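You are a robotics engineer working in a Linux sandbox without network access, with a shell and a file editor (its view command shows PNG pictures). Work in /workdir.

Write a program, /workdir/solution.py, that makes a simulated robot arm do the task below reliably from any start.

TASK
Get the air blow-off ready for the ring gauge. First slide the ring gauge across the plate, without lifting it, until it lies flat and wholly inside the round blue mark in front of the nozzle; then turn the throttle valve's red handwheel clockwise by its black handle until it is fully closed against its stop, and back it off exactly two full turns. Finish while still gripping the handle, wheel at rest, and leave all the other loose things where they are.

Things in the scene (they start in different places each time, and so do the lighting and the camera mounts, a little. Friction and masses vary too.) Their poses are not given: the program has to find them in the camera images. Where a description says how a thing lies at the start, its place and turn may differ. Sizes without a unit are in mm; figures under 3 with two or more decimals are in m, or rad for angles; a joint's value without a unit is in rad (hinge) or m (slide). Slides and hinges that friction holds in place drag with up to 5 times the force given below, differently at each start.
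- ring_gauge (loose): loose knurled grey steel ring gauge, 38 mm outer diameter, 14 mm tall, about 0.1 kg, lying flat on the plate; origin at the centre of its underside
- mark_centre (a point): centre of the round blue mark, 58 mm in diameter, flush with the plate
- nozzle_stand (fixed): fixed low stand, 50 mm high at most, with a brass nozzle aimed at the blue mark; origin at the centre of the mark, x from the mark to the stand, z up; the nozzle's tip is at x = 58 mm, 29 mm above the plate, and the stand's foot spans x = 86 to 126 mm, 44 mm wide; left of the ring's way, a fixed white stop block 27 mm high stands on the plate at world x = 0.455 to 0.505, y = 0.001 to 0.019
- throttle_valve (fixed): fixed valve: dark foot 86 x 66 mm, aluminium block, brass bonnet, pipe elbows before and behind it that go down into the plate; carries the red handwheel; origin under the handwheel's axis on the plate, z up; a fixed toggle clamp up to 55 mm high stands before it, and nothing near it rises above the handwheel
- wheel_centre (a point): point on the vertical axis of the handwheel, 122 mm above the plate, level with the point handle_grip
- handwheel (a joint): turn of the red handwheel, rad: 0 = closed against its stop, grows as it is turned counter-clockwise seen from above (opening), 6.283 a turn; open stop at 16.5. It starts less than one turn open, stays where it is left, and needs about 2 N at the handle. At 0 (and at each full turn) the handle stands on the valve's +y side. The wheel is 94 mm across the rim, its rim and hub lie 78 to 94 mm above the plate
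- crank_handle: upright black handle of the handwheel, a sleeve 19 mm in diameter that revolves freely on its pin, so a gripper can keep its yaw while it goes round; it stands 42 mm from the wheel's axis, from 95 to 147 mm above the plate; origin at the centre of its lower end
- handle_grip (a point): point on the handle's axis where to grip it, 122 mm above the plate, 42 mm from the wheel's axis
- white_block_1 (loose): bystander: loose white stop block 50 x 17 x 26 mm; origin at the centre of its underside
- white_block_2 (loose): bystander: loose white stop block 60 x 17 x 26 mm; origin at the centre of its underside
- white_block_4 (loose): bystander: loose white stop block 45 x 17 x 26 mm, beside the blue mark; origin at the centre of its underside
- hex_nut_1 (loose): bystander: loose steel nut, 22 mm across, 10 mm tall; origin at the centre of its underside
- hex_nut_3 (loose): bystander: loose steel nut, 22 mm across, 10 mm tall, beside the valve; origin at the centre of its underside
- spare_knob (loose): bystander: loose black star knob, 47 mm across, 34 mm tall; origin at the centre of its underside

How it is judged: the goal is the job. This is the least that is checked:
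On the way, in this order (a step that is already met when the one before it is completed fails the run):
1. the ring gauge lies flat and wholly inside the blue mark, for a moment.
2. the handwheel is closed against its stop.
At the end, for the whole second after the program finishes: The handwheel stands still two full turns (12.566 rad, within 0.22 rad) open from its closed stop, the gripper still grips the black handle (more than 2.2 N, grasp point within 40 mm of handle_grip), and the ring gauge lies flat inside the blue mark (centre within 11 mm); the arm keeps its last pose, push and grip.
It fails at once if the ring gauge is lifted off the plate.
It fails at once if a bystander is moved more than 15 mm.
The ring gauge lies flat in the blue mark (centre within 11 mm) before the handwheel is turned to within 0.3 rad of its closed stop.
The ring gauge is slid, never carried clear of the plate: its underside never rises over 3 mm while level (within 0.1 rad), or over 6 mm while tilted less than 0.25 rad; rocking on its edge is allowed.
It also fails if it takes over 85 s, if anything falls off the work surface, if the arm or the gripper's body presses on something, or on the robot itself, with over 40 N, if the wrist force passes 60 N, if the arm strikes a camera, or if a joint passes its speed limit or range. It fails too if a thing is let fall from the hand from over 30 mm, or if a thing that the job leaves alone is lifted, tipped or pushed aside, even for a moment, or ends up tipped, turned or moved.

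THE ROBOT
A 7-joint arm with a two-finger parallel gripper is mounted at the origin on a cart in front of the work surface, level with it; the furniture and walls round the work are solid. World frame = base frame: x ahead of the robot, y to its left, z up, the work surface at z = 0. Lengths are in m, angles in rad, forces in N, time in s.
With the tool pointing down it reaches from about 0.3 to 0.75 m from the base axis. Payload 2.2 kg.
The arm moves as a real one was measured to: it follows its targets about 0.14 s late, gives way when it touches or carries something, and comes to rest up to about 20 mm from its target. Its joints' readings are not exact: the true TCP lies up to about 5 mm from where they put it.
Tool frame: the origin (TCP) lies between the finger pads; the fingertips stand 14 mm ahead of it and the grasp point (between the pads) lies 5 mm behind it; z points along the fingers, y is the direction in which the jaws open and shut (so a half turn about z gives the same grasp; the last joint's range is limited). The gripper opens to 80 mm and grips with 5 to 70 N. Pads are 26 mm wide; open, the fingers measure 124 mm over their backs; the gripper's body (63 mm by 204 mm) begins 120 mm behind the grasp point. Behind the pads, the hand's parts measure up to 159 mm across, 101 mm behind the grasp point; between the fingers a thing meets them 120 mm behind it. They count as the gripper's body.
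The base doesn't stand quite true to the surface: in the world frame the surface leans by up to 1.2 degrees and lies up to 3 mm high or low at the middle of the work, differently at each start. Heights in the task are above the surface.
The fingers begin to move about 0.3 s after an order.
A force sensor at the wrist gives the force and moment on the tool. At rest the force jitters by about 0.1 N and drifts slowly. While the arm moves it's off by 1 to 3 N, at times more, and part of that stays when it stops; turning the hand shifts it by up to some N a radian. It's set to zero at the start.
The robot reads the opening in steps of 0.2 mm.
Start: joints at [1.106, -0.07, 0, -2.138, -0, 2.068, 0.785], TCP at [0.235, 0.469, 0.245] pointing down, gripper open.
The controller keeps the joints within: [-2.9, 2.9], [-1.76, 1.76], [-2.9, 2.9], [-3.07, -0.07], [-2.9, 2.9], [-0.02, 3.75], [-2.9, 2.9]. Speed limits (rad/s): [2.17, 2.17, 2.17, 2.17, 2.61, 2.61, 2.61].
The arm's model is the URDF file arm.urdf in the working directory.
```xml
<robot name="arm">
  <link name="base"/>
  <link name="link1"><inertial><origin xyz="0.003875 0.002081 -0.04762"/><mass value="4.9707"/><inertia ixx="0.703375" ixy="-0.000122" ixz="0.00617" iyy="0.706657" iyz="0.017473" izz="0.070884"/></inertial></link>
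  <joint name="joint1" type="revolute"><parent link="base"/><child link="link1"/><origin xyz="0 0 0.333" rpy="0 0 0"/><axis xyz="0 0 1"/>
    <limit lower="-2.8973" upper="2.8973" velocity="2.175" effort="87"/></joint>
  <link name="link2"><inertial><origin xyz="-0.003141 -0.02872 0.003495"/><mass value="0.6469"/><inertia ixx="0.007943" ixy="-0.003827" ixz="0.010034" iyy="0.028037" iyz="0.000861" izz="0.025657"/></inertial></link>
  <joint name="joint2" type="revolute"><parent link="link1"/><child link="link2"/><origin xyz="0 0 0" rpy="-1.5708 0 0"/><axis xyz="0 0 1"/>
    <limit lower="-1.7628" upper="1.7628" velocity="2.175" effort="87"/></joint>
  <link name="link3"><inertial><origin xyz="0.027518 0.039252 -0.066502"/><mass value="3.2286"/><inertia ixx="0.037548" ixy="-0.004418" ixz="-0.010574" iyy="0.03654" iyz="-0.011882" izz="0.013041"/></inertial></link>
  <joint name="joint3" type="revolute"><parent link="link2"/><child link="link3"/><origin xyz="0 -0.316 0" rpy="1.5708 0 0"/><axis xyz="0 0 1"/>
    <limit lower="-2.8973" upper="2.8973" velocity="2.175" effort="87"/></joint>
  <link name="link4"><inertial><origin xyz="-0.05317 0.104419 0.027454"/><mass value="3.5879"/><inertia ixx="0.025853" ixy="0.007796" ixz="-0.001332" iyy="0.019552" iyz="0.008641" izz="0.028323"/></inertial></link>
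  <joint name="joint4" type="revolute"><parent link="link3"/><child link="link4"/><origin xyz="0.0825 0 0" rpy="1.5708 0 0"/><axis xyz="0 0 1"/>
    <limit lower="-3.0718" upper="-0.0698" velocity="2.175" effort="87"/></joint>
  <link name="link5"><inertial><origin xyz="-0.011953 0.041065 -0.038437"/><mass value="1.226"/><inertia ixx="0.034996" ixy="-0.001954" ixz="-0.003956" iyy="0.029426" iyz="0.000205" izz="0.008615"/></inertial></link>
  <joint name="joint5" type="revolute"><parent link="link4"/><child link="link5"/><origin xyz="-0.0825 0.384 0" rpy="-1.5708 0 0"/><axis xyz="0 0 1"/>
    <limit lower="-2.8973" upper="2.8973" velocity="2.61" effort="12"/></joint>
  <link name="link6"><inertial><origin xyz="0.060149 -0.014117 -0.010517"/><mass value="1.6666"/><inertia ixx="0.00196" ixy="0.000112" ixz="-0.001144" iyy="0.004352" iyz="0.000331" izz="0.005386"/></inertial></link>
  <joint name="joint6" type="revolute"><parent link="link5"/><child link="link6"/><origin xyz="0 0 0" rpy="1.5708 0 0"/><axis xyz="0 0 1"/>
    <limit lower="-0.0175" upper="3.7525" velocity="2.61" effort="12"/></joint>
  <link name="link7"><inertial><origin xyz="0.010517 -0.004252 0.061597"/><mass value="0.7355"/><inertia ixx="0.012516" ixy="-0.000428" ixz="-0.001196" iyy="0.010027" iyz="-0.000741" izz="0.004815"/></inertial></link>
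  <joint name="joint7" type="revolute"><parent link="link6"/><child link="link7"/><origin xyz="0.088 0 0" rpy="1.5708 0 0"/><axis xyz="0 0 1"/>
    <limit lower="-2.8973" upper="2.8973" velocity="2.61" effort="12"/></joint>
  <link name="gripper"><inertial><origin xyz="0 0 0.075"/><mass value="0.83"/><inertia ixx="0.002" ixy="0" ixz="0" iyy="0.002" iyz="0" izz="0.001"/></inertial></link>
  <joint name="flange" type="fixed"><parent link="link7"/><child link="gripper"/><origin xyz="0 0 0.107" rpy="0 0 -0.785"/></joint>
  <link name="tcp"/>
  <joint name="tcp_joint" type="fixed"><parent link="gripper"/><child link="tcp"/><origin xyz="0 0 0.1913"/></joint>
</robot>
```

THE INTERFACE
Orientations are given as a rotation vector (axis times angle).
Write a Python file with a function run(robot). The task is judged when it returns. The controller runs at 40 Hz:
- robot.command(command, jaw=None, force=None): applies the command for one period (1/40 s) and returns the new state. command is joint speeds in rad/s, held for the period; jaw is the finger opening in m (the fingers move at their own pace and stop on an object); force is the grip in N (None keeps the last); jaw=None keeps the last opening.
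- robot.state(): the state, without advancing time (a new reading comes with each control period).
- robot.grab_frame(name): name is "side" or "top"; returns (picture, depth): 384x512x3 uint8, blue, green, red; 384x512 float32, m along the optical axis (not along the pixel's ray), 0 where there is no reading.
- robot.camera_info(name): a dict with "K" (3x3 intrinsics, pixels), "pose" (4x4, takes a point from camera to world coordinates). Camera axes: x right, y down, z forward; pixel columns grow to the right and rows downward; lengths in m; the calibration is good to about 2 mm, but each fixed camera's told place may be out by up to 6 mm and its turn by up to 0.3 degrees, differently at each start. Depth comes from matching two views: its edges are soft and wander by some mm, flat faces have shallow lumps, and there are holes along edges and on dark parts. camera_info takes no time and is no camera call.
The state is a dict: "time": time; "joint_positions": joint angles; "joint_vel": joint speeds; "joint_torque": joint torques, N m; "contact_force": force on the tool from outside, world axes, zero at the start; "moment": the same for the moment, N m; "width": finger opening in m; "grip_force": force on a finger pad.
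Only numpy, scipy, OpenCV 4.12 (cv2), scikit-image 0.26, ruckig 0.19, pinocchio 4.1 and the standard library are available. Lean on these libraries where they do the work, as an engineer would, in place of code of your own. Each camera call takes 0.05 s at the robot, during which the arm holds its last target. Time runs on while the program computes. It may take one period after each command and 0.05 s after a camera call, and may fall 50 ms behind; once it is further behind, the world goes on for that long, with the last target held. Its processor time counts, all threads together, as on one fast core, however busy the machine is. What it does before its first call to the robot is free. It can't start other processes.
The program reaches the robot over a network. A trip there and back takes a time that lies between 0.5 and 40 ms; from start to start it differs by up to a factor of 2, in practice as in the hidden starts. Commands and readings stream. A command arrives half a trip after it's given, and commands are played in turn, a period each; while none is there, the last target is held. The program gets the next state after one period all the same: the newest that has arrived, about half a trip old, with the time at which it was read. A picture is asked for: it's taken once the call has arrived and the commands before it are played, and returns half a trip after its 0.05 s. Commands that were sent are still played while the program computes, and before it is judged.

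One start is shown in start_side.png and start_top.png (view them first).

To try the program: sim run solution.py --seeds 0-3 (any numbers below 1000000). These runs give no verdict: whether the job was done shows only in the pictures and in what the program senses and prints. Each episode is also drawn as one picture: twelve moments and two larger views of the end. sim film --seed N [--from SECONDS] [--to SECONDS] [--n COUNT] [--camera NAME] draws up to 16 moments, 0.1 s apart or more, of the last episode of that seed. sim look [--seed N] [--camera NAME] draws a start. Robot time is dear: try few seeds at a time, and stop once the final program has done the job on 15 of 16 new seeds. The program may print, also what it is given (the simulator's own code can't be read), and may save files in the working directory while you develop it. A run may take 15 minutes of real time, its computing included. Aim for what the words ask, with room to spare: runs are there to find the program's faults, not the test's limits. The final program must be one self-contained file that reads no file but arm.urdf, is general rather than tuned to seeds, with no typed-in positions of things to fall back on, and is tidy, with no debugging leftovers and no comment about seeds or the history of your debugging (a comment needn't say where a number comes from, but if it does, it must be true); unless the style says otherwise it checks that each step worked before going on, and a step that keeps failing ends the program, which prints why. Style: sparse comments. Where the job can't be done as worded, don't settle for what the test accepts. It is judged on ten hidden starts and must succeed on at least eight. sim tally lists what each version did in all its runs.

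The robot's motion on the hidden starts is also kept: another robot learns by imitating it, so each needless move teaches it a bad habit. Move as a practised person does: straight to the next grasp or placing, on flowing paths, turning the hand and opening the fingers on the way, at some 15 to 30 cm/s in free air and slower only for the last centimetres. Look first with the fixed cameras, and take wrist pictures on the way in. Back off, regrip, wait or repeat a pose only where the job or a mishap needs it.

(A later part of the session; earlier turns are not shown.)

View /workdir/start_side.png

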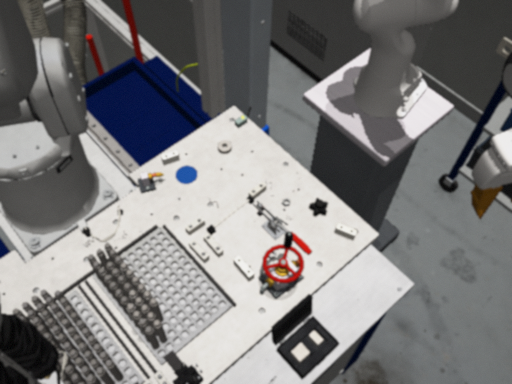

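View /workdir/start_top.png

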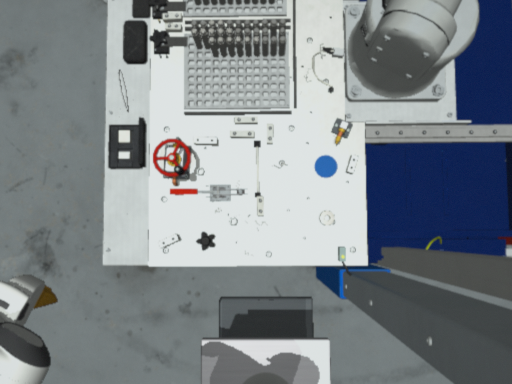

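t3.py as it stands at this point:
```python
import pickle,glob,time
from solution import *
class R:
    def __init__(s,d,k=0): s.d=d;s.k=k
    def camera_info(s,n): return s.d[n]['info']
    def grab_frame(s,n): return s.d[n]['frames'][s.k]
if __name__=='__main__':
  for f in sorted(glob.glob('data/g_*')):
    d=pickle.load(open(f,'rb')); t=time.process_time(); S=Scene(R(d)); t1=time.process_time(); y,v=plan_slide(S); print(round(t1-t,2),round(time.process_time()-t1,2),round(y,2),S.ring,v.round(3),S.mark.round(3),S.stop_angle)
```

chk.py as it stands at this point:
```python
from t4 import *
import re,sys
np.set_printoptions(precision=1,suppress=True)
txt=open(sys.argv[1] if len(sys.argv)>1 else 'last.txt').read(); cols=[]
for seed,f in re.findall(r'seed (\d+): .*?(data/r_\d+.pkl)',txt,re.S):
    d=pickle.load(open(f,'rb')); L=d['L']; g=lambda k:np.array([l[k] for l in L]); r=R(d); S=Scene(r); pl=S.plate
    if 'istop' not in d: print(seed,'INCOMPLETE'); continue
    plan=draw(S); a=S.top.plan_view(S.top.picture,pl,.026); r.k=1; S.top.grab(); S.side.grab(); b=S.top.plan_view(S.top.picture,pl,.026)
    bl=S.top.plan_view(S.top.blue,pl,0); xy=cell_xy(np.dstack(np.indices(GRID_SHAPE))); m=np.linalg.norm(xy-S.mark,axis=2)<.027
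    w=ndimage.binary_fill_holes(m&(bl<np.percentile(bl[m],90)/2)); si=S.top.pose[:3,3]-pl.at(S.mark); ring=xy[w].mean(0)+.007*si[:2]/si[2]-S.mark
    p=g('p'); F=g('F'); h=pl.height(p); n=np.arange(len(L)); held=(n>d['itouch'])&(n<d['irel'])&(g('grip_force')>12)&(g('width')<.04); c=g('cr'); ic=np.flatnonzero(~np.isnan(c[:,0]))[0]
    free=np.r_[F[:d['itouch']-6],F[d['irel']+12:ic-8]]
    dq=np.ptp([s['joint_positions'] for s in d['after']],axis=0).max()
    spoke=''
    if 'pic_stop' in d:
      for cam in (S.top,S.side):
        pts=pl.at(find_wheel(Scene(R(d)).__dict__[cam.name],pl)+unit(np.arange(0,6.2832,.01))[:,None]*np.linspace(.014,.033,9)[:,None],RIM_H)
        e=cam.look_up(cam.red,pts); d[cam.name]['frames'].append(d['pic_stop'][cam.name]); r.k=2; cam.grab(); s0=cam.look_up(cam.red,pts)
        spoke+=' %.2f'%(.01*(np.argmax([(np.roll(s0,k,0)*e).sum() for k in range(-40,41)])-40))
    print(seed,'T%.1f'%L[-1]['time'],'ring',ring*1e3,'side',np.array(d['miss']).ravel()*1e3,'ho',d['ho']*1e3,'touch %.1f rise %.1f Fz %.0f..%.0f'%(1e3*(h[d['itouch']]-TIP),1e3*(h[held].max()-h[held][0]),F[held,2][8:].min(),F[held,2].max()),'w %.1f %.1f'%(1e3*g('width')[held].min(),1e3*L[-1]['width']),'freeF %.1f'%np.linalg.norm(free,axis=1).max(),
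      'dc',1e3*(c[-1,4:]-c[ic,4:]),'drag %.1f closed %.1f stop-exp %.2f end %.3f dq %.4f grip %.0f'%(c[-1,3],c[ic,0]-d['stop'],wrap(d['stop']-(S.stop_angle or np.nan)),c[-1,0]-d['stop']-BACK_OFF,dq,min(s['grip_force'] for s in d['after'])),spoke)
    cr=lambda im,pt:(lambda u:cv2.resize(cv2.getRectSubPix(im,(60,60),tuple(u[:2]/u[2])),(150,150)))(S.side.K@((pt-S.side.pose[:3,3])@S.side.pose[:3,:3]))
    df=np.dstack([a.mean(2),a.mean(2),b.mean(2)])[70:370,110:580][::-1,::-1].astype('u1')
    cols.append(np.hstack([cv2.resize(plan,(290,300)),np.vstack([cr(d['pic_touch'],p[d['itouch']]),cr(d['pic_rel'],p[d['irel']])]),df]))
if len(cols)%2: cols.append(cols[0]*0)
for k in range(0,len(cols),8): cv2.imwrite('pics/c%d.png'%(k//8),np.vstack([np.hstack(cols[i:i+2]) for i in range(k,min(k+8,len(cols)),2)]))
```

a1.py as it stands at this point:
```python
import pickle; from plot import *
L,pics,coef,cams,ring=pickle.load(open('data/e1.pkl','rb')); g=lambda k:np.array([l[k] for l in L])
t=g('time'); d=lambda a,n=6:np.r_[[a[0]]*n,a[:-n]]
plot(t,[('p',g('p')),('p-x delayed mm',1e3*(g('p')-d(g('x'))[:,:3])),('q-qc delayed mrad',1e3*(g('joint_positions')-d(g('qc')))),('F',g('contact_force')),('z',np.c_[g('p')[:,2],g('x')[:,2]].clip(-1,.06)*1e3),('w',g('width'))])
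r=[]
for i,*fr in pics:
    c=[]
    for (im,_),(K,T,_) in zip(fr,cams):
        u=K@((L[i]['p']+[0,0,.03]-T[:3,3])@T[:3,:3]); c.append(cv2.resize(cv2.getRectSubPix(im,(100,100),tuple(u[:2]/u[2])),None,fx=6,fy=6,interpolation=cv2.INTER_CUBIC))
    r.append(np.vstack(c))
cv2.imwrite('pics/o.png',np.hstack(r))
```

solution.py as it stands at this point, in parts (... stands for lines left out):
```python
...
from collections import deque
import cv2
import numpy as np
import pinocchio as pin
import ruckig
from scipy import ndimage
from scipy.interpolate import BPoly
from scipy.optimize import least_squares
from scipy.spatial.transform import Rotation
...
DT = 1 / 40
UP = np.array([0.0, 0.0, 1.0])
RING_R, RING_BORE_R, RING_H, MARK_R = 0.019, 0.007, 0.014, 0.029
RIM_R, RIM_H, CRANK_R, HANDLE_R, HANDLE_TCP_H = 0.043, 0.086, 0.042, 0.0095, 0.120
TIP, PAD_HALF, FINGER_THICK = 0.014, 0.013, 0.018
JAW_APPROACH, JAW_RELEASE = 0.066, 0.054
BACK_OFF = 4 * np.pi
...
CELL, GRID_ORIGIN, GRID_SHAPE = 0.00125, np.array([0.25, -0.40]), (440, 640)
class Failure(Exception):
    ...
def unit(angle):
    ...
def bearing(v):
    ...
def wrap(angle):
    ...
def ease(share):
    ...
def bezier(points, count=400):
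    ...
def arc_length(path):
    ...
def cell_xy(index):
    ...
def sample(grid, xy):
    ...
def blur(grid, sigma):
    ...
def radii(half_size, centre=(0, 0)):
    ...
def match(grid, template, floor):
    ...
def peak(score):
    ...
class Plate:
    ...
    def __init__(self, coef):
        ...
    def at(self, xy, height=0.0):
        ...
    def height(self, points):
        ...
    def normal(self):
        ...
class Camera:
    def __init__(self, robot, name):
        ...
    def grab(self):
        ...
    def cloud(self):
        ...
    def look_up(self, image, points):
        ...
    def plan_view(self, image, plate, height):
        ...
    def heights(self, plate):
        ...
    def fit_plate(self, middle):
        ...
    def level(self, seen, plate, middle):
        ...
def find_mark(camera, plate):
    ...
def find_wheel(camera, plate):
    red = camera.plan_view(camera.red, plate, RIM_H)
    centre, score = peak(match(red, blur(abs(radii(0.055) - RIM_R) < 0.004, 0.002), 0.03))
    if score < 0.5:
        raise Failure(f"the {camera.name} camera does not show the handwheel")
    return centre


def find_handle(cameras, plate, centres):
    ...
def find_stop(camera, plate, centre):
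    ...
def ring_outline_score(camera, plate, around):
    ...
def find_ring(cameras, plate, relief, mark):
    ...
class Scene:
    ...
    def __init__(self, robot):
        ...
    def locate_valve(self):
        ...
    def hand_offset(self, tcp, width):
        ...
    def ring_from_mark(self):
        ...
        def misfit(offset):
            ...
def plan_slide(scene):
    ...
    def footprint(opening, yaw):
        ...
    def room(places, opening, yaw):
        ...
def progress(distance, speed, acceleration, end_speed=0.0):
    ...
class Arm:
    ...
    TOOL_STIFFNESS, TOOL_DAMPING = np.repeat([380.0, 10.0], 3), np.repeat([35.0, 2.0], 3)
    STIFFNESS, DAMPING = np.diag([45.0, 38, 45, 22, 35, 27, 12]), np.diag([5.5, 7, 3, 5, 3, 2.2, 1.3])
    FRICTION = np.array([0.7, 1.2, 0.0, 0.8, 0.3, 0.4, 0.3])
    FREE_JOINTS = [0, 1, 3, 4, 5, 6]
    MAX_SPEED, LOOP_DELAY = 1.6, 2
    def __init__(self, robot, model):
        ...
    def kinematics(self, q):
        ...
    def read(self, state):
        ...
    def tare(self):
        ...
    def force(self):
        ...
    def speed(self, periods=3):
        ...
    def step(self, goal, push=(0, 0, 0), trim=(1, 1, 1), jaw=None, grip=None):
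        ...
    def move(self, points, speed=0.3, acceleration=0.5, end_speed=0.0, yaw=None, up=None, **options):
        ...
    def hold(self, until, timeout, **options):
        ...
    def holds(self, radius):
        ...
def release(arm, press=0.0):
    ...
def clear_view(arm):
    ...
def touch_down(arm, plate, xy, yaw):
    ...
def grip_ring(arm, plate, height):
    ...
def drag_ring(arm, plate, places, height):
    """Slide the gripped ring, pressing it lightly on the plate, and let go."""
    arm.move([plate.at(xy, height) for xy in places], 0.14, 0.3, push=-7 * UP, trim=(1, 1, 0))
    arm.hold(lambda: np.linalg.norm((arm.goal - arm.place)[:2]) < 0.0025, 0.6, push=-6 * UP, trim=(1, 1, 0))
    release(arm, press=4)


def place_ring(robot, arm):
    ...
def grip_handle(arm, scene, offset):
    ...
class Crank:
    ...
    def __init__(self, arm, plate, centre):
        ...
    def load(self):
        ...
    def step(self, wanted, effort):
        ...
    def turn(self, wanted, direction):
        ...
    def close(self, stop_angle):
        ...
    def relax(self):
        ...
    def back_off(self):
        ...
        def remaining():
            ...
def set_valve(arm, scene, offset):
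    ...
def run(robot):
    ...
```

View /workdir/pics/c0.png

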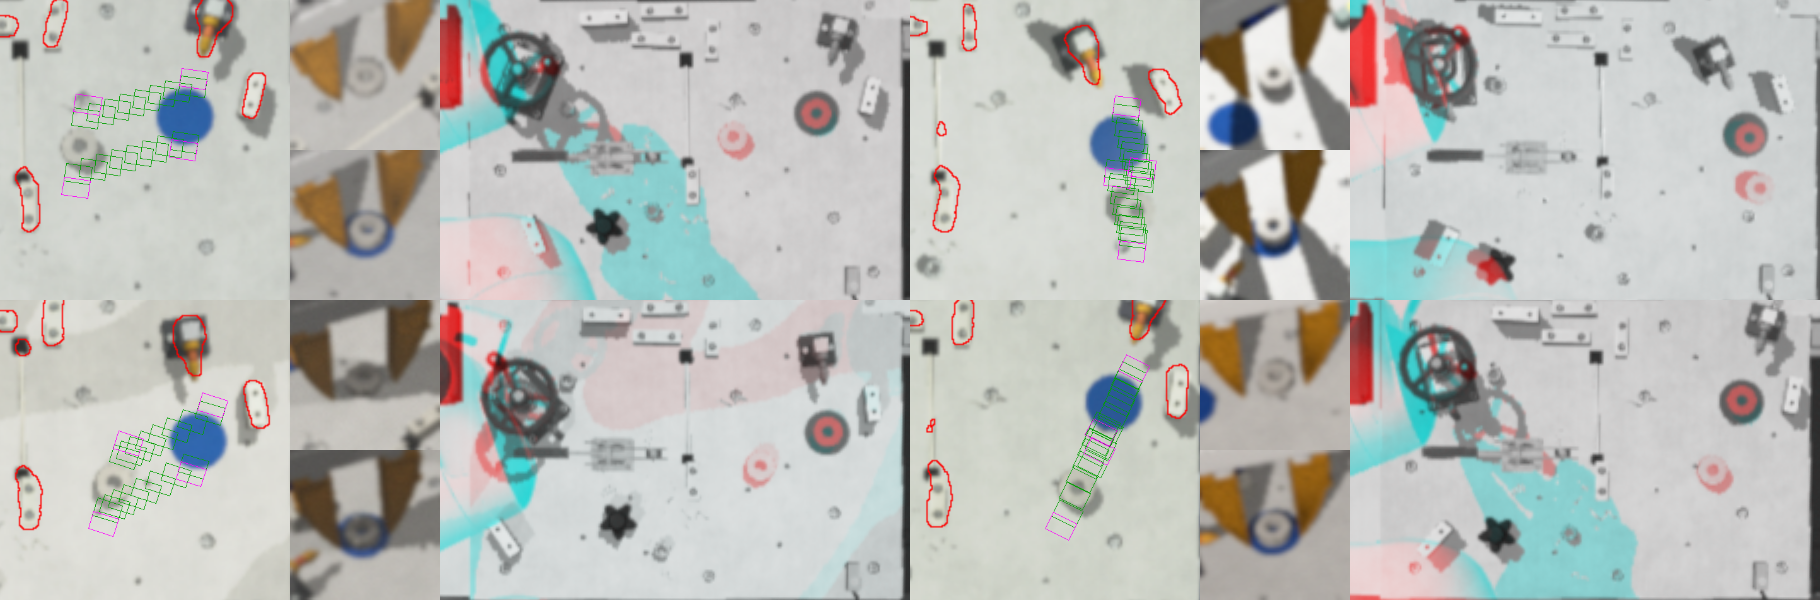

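```bash
cd /workdir; cat > t6.py <<'E'
from t3 import *
import re
np.set_printoptions(precision=2,suppress=True,linewidth=200)
M=pin.buildModelFromUrdf('arm.urdf'); D=M.createData(); Fr=M.getFrameId('tcp')
def fk(q): pin.framesForwardKinematics(M,D,np.array(q)); return D.oMf[Fr].translation.copy()
ims=[]
for seed,f in re.findall(r'seed (\d+): .*?(data/r_\d+.pkl)',open('last.txt').read(),re.S):
    d=pickle.load(open(f,'rb')); L=d['L']; S=Scene(R(d)); i=d['irel']
    print(seed,'track',[(1e3*(L[k]['p']-L[k]['goal'])) for k in (d['itouch']+20,d['itouch']+28,i-24,i-14,i-1)])
    P=np.array([l['p'] for l in L[-20:]]+[fk(s['joint_positions']) for s in d['after']]); tg=unit(L[-1]['cr'][0]+np.pi/2)
    print(' tang',(1e3*(P-P[-1])[:,:2]@tg)[::3],'\n load',np.array([l['cr'][2] for l in L[-20::3]]),np.ptp([s['joint_positions'] for s in d['after']],axis=0)*1e3)
    col=[]
    for c in (S.top,S.side):
        o=c.plan_view(c.picture,S.plate,RING_H); k=(S.ring-GRID_ORIGIN)/CELL
        p=cv2.resize(cv2.getRectSubPix(o,(60,60),(k[1],k[0])),(300,300),interpolation=cv2.INTER_CUBIC).clip(0,255).astype('u1')
        for r in (76,28): cv2.circle(p,(150,150),r,(0,200,0))
        col.append(p)
    ims.append(np.vstack(col))
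cv2.imwrite('pics/o.png',np.hstack(ims))
E
python3 t6.py
```

View /workdir/pics/o.png

```text
11 track [array([ 0.55,  0.22, -2.61]), array([ 0.54,  0.09, -2.69]), array([-0.29,  0.83,  0.15]), array([-0.27,  0.81,  0.16]), array([-1.  , -1.75,  0.05])]
 tang [-1.83 -0.08  0.3   0.14  0.1   0.03  0.    0.    0.   -0.    0.    0.   -0.   -0.   -0.    0.    0.   -0.    0.    0.  ] 
 load [7.46 7.32 5.28 2.38 1.6  0.69 0.47] [0.01 0.01 0.01 0.01 0.01 0.01 0.01]
20 track [array([ 0.41, -0.04, -1.67]), array([ 0.39, -0.15, -1.64]), array([-1.13, -1.97,  0.02]), array([-1.09, -1.98,  0.05]), array([-1.41, -1.33, -0.87])]
 tang [-1.76 -0.26  0.34  0.22  0.15  0.05 -0.   -0.    0.   -0.   -0.   -0.   -0.    0.    0.   -0.   -0.   -0.   -0.   -0.  ] 
 load [ 4.95  4.82  3.72  2.61  1.85  0.69 -0.01] [0.01 0.01 0.01 0.   0.01 0.01 0.01]
44 track [array([ 0.46,  0.29, -1.72]), array([ 0.43,  0.06, -1.71]), array([-0.58, -0.48, -0.08]), array([-0.56, -0.48, -0.07]), array([-1.23, -1.3 , -0.8 ])]
 tang [-1.6  -0.04  0.39  0.18  0.11  0.04 -0.    0.    0.   -0.    0.   -0.   -0.    0.   -0.    0.   -0.   -0.    0.   -0.  ] 
 load [7.56 7.46 6.07 3.6  2.39 1.46 0.87] [0.   0.01 0.01 0.01 0.01 0.01 0.01]
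45 track [array([ 0.36,  0.26, -2.65]), array([ 0.35,  0.27, -2.73]), array([-0.44,  0.3 , -0.06]), array([-0.42,  0.28, -0.04]), array([-0.47,  0.18, -0.13])]
 tang [-1.88 -0.28  0.35  0.22  0.15  0.06 -0.   -0.   -0.   -0.   -0.   -0.   -0.    0.    0.    0.   -0.   -0.    0.   -0.  ] 
 load [ 5.47  5.5   4.03  2.5   1.5   0.51 -0.49] [0.01 0.01 0.01 0.01 0.01 0.   1.31]
```

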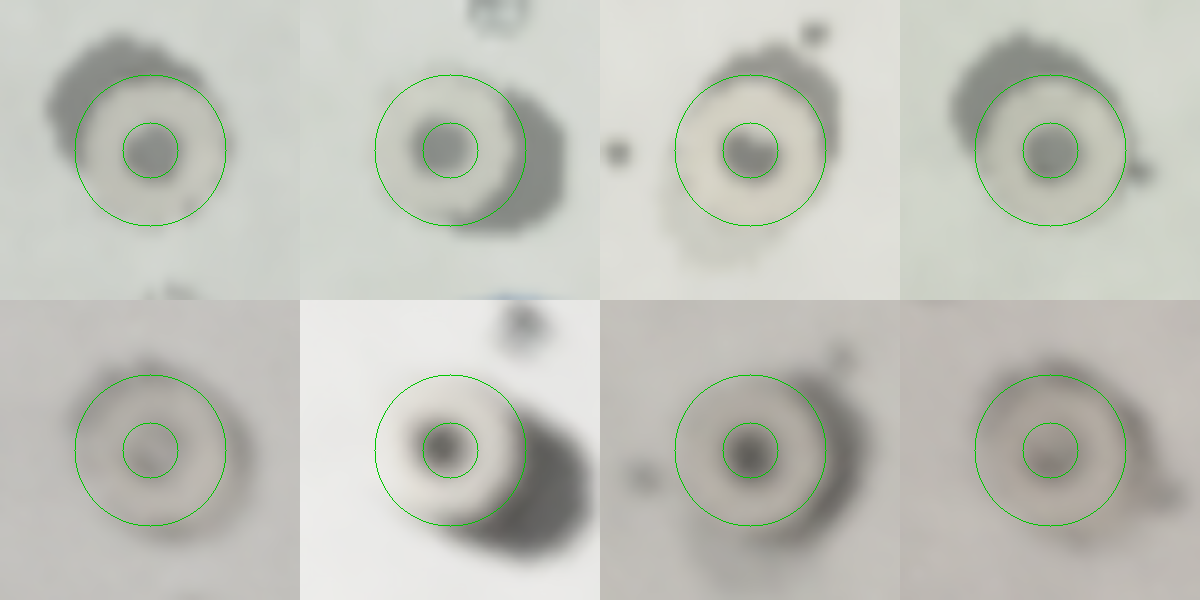

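```bash
cd /workdir; sed -i 's/\[:2\]) < 0.0025, 0.6/[:2]) < 0.002, 0.6/; s/    if score < 0.5:/    if score < 0.42:/' solution.py; grep -n "0.002, 0.6\|score < 0" solution.py; sim run solution.py --seeds 1000-1007 | tee fin1.txt
cat > fin.py <<'E'
import re,sys,cv2,numpy as np,subprocess
out=[]
for seed,f in re.findall(r'seed (\d+) drawn, picture: (\S+)',open(sys.argv[1]).read()):
    end=cv2.imread(f)[675:,:600]
    st=cv2.imread(re.findall(r'/\S+png',subprocess.run(['sim','look','--seed',seed,'--camera','top'],capture_output=True,text=True).stdout)[0]); st=cv2.resize(st,end.shape[1::-1])
    im=np.hstack([cv2.resize(a[115:320,160:445],None,fx=1.65,fy=1.65,interpolation=cv2.INTER_CUBIC) for a in (st,end)]); cv2.putText(im,seed,(200,325),0,.7,(0,0,255),2); out.append(im)
cv2.imwrite('pics/o.png',np.vstack([np.hstack(out[i:i+2]) for i in range(0,8,2)]))
E
python3 fin.py fin1.txt
```

View /workdir/pics/o.png

```text
165:    if score < 0.75:
179:    if score < 0.42:
228:    if score < 0.4:
483:    arm.hold(lambda: np.linalg.norm((arm.goal - arm.place)[:2]) < 0.002, 0.6, push=-6 * UP, trim=(1, 1, 0))
seed 1000: ran (19.57 s, 0.38 s of it while the program computed)
  peaks (forces smoothed over 0.04 s; joint_speed as a share of its limit): {'wrist_N': 19.0, 'joint_speed': 0.36}
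  printed:
    The ring lies 1.8 mm from the mark's centre.
    The valve was closed and is now 2.002 turns open.
seed 1001: ran (19.22 s, 0.36 s of it while the program computed)
  peaks (forces smoothed over 0.04 s; joint_speed as a share of its limit): {'wrist_N': 19.03, 'joint_speed': 0.33}
  printed:
    The ring lies 1.3 mm from the mark's centre.
    The valve was closed and is now 2.005 turns open.
seed 1002: ran (18.89 s, 0.37 s of it while the program computed)
  peaks (forces smoothed over 0.04 s; joint_speed as a share of its limit): {'wrist_N': 18.74, 'joint_speed': 0.34}
  printed:
    The ring lies 2.0 mm from the mark's centre.
    The valve was closed and is now 2.002 turns open.
seed 1003: ran (19.75 s, 0.38 s of it while the program computed)
  peaks (forces smoothed over 0.04 s; joint_speed as a share of its limit): {'wrist_N': 19.29, 'joint_speed': 0.36}
  printed:
    The ring lies 2.4 mm from the mark's centre.
    The valve was closed and is now 2.006 turns open.
seed 1004: ran (18.77 s, 0.33 s of it while the program computed)
  peaks (forces smoothed over 0.04 s; joint_speed as a share of its limit): {'wrist_N': 18.4, 'joint_speed': 0.33}
  printed:
    The ring lies 2.3 mm from the mark's centre.
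    The valve was closed and is now 2.000 turns open.
seed 1005: ran (19.58 s, 0.29 s of it while the program computed)
  peaks (forces smoothed over 0.04 s; joint_speed as a share of its limit): {'wrist_N': 18.79, 'joint_speed': 0.38}
  printed:
    The ring lies 2.0 mm from the mark's centre.
    The valve was closed and is now 2.001 turns open.
seed 1006: ran (18.71 s, 0.35 s of it while the program computed)
  peaks (forces smoothed over 0.04 s; joint_speed as a share of its limit): {'wrist_N': 18.71, 'joint_speed': 0.33}
  printed:
    The ring lies 2.5 mm from the mark's centre.
    The valve was closed and is now 2.003 turns open.
seed 1007: ran (20.91 s, 0.35 s of it while the program computed)
  peaks (forces smoothed over 0.04 s; joint_speed as a share of its limit): {'wrist_N': 18.66, 'joint_speed': 0.35}
  printed:
    The ring lies 3.6 mm from the mark's centre.
    The valve was closed and is now 2.002 turns open.
seed 1000 drawn, picture: /workdir/pics/film_31_1000.png
seed 1001 drawn, picture: /workdir/pics/film_31_1001.png
seed 1002 drawn, picture: /workdir/pics/film_31_1002.png
seed 1003 drawn, picture: /workdir/pics/film_31_1003.png
seed 1004 drawn, picture: /workdir/pics/film_31_1004.png
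seed 1005 drawn, picture: /workdir/pics/film_31_1005.png
seed 1006 drawn, picture: /workdir/pics/film_31_1006.png
seed 1007 drawn, picture: /workdir/pics/film_31_1007.png
8 run
```

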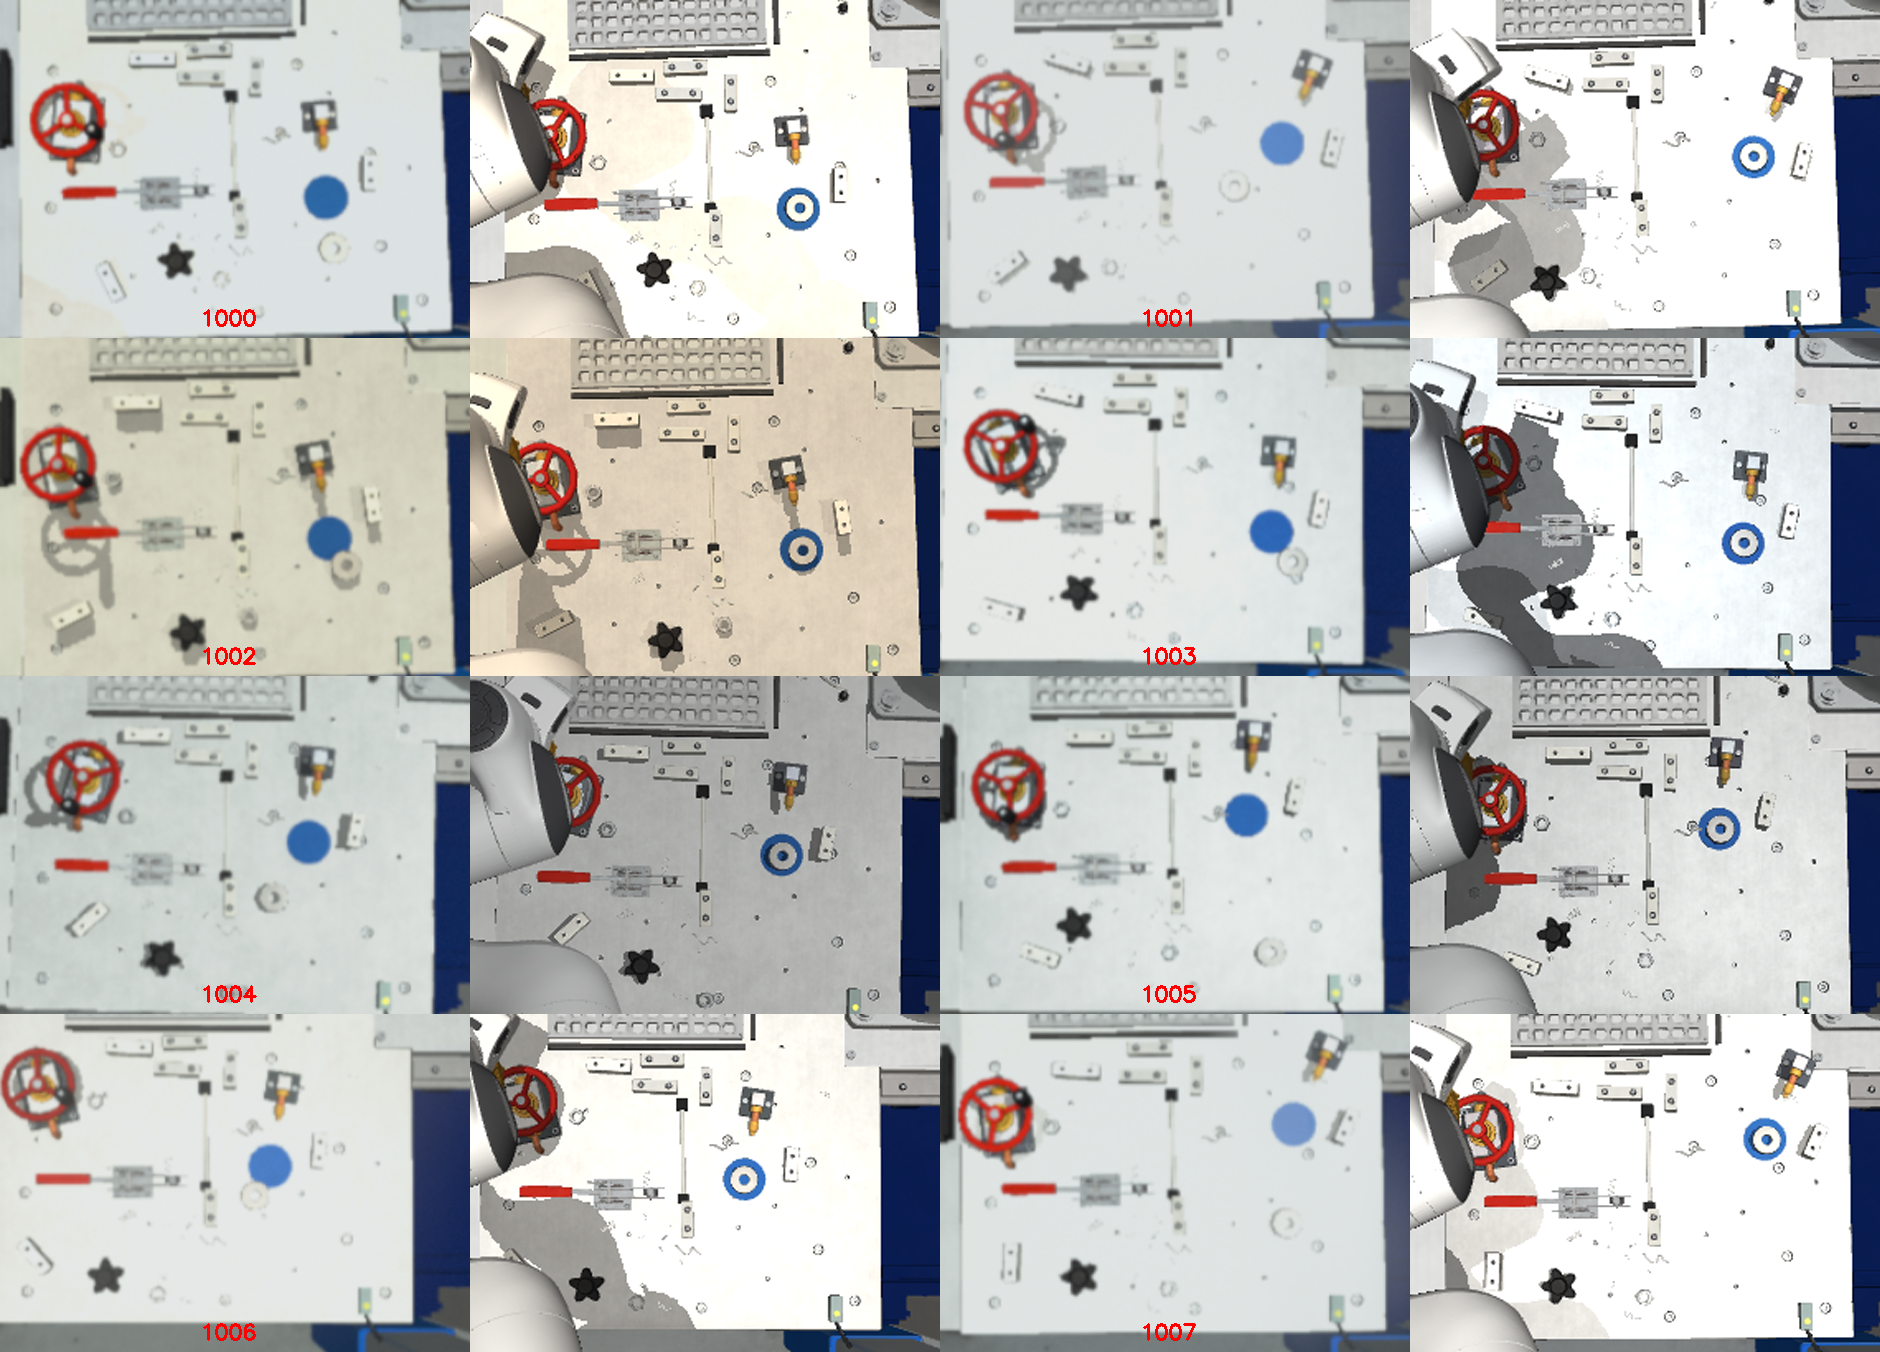

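```bash
cd /workdir; sim run solution.py --seeds 1008-1015 | tee fin2.txt; python3 fin.py fin2.txt; sim tally
```

View /workdir/pics/o.png

```text
seed 1008: ran (19.47 s, 0.38 s of it while the program computed)
  peaks (forces smoothed over 0.04 s; joint_speed as a share of its limit): {'wrist_N': 18.26, 'joint_speed': 0.33}
  printed:
    The ring lies 1.8 mm from the mark's centre.
    The valve was closed and is now 2.002 turns open.
seed 1009: ran (20.67 s, 0.36 s of it while the program computed)
  peaks (forces smoothed over 0.04 s; joint_speed as a share of its limit): {'wrist_N': 18.39, 'joint_speed': 0.35}
  printed:
    The ring lies 2.1 mm from the mark's centre.
    The valve was closed and is now 2.001 turns open.
seed 1010: ran (18.96 s, 0.37 s of it while the program computed)
  peaks (forces smoothed over 0.04 s; joint_speed as a share of its limit): {'wrist_N': 19.37, 'joint_speed': 0.33}
  printed:
    The ring lies 2.7 mm from the mark's centre.
    The valve was closed and is now 2.003 turns open.
seed 1011: ran (20.44 s, 0.35 s of it while the program computed)
  peaks (forces smoothed over 0.04 s; joint_speed as a share of its limit): {'wrist_N': 18.94, 'joint_speed': 0.39}
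  printed:
    The ring lies 3.4 mm from the mark's centre.
    The valve was closed and is now 2.003 turns open.
seed 1012: ran (20.17 s, 0.36 s of it while the program computed)
  peaks (forces smoothed over 0.04 s; joint_speed as a share of its limit): {'wrist_N': 19.2, 'joint_speed': 0.36}
  printed:
    The ring lies 1.9 mm from the mark's centre.
    The valve was closed and is now 2.002 turns open.
seed 1013: ran (19.5 s, 0.33 s of it while the program computed)
  peaks (forces smoothed over 0.04 s; joint_speed as a share of its limit): {'wrist_N': 18.58, 'joint_speed': 0.35}
  printed:
    The ring lies 2.6 mm from the mark's centre.
    The valve was closed and is now 2.004 turns open.
seed 1014: ran (19.89 s, 0.31 s of it while the program computed)
  peaks (forces smoothed over 0.04 s; joint_speed as a share of its limit): {'wrist_N': 18.46, 'joint_speed': 0.33}
  printed:
    The ring lies 2.9 mm from the mark's centre.
    The valve was closed and is now 2.003 turns open.
seed 1015: ran (19.77 s, 0.35 s of it while the program computed)
  peaks (forces smoothed over 0.04 s; joint_speed as a share of its limit): {'wrist_N': 18.56, 'joint_speed': 0.38}
  printed:
    The ring lies 2.4 mm from the mark's centre.
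    The valve was closed and is now 2.003 turns open.
seed 1008 drawn, picture: /workdir/pics/film_39_1008.png
seed 1009 drawn, picture: /workdir/pics/film_39_1009.png
seed 1010 drawn, picture: /workdir/pics/film_39_1010.png
seed 1011 drawn, picture: /workdir/pics/film_39_1011.png
seed 1012 drawn, picture: /workdir/pics/film_39_1012.png
seed 1013 drawn, picture: /workdir/pics/film_39_1013.png
seed 1014 drawn, picture: /workdir/pics/film_39_1014.png
seed 1015 drawn, picture: /workdir/pics/film_39_1015.png
8 run
version 1, grab.py: 8 runs, on seeds 0-7; peak wrist force 0 N, highest fall 0 mm, largest shift of a thing to be left alone 0 mm
version 2, exp.py: 1 runs, on seeds 0; peak wrist force 18 N, highest fall 0 mm, largest shift of a thing to be left alone 0 mm
version 3, dev.py: 1 runs, on seeds 0; peak wrist force 17 N, highest fall 0 mm, largest shift of a thing to be left alone 0 mm
version 4, dev.py: 4 runs, on seeds 1,5,22,25; peak wrist force 20 N, highest fall 0 mm, largest shift of a thing to be left alone 0 mm
version 5, dev.py: 4 runs, on seeds 6,9,23,31; peak wrist force 20 N, highest fall 0 mm, largest shift of a thing to be left alone 0 mm
version 6, fault.py: 1 runs, on seeds 0; peak wrist force 19 N, highest fall 0 mm, largest shift of a thing to be left alone 0 mm
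version 7, dev.py: 4 runs, on seeds 11,20,44-45; peak wrist force 20 N, highest fall 0 mm, largest shift of a thing to be left alone 0 mm
version 8, solution.py as it stands: 16 runs, on seeds 1000-1015; peak wrist force 19 N, highest fall 0 mm, largest shift of a thing to be left alone 0 mm
```

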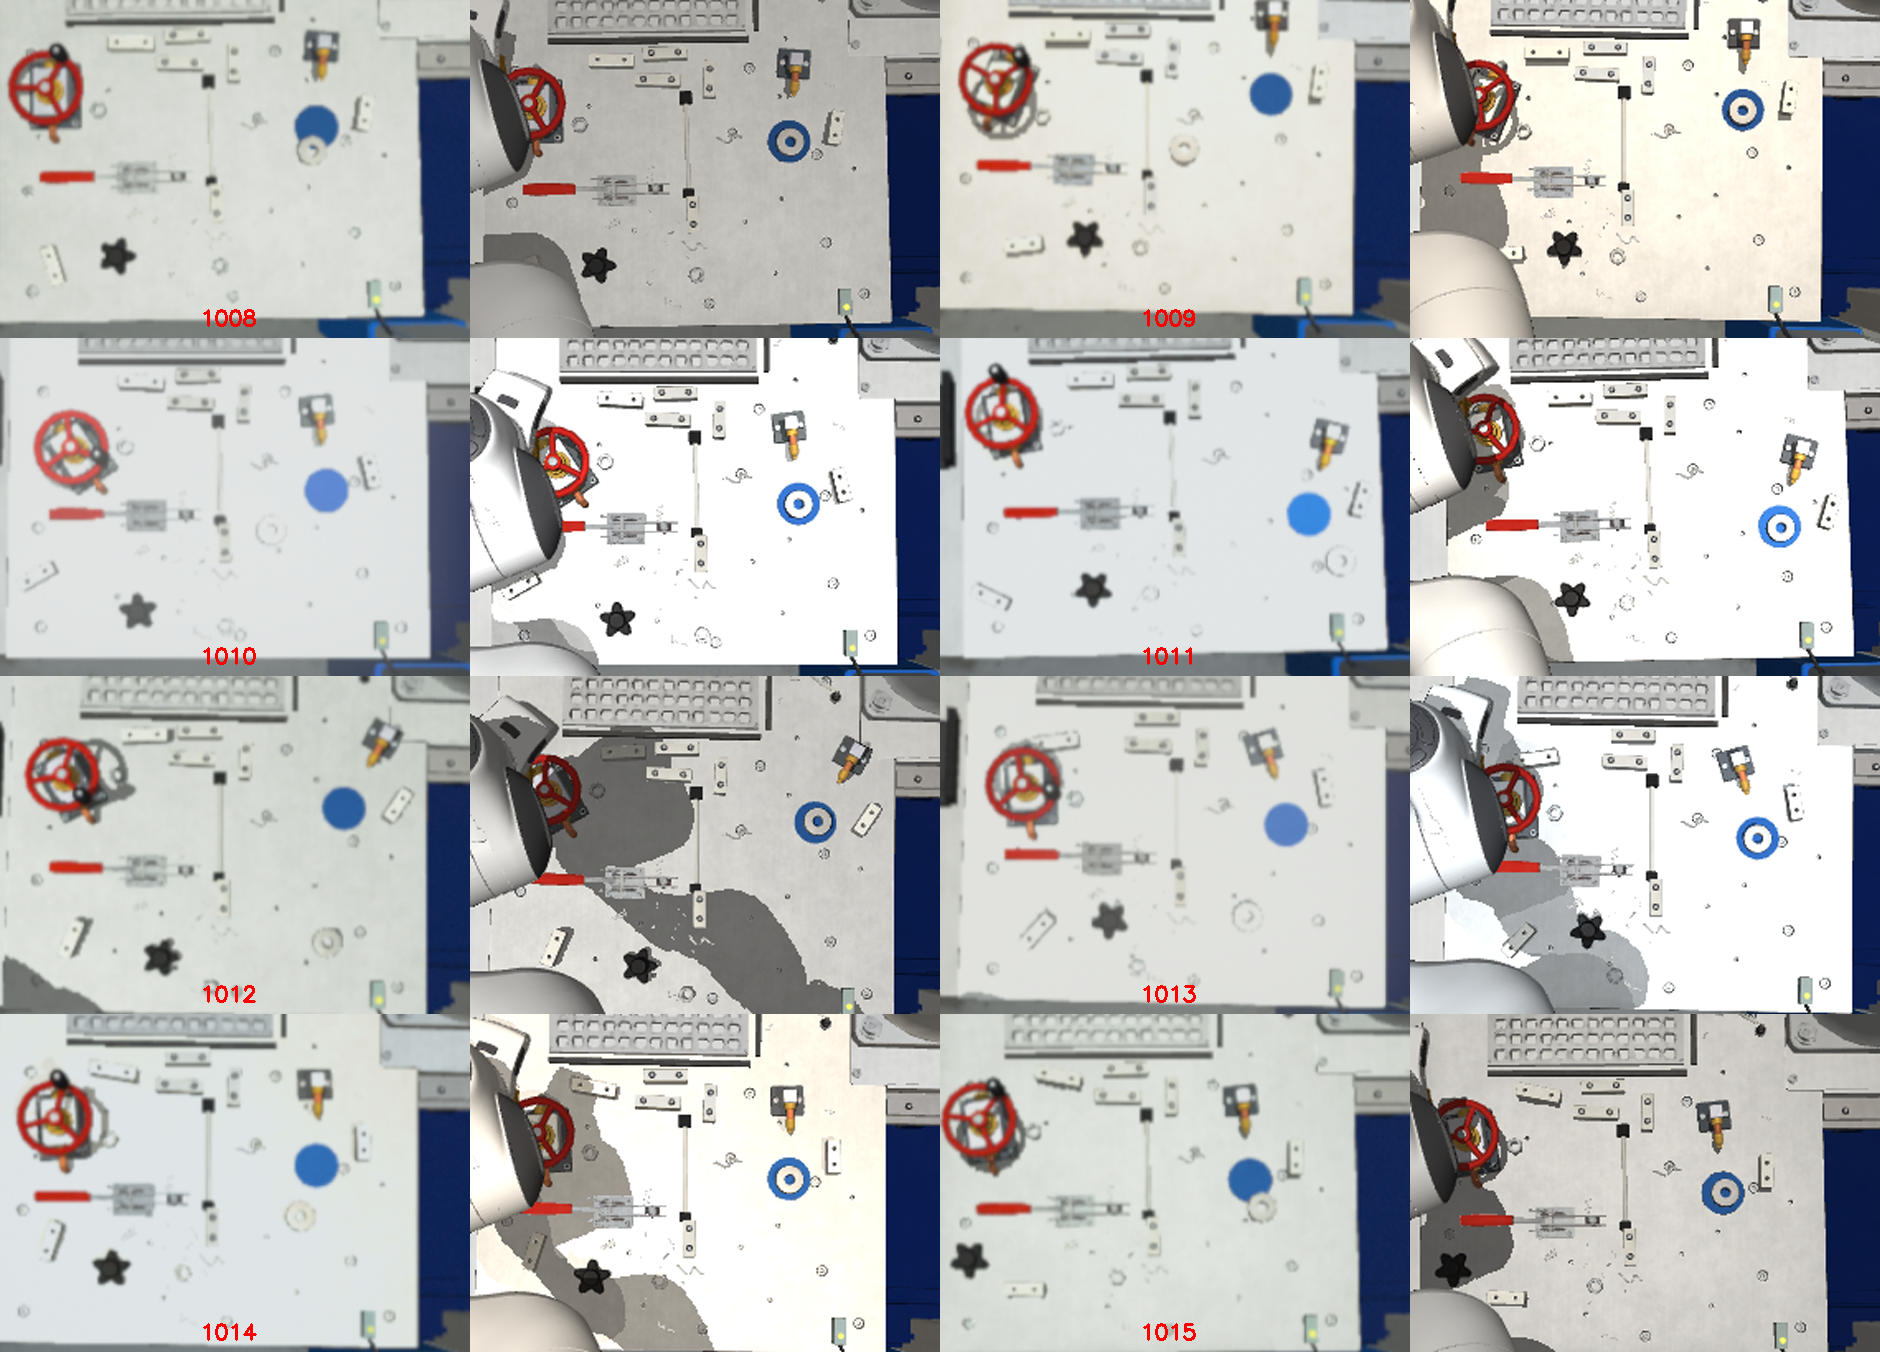

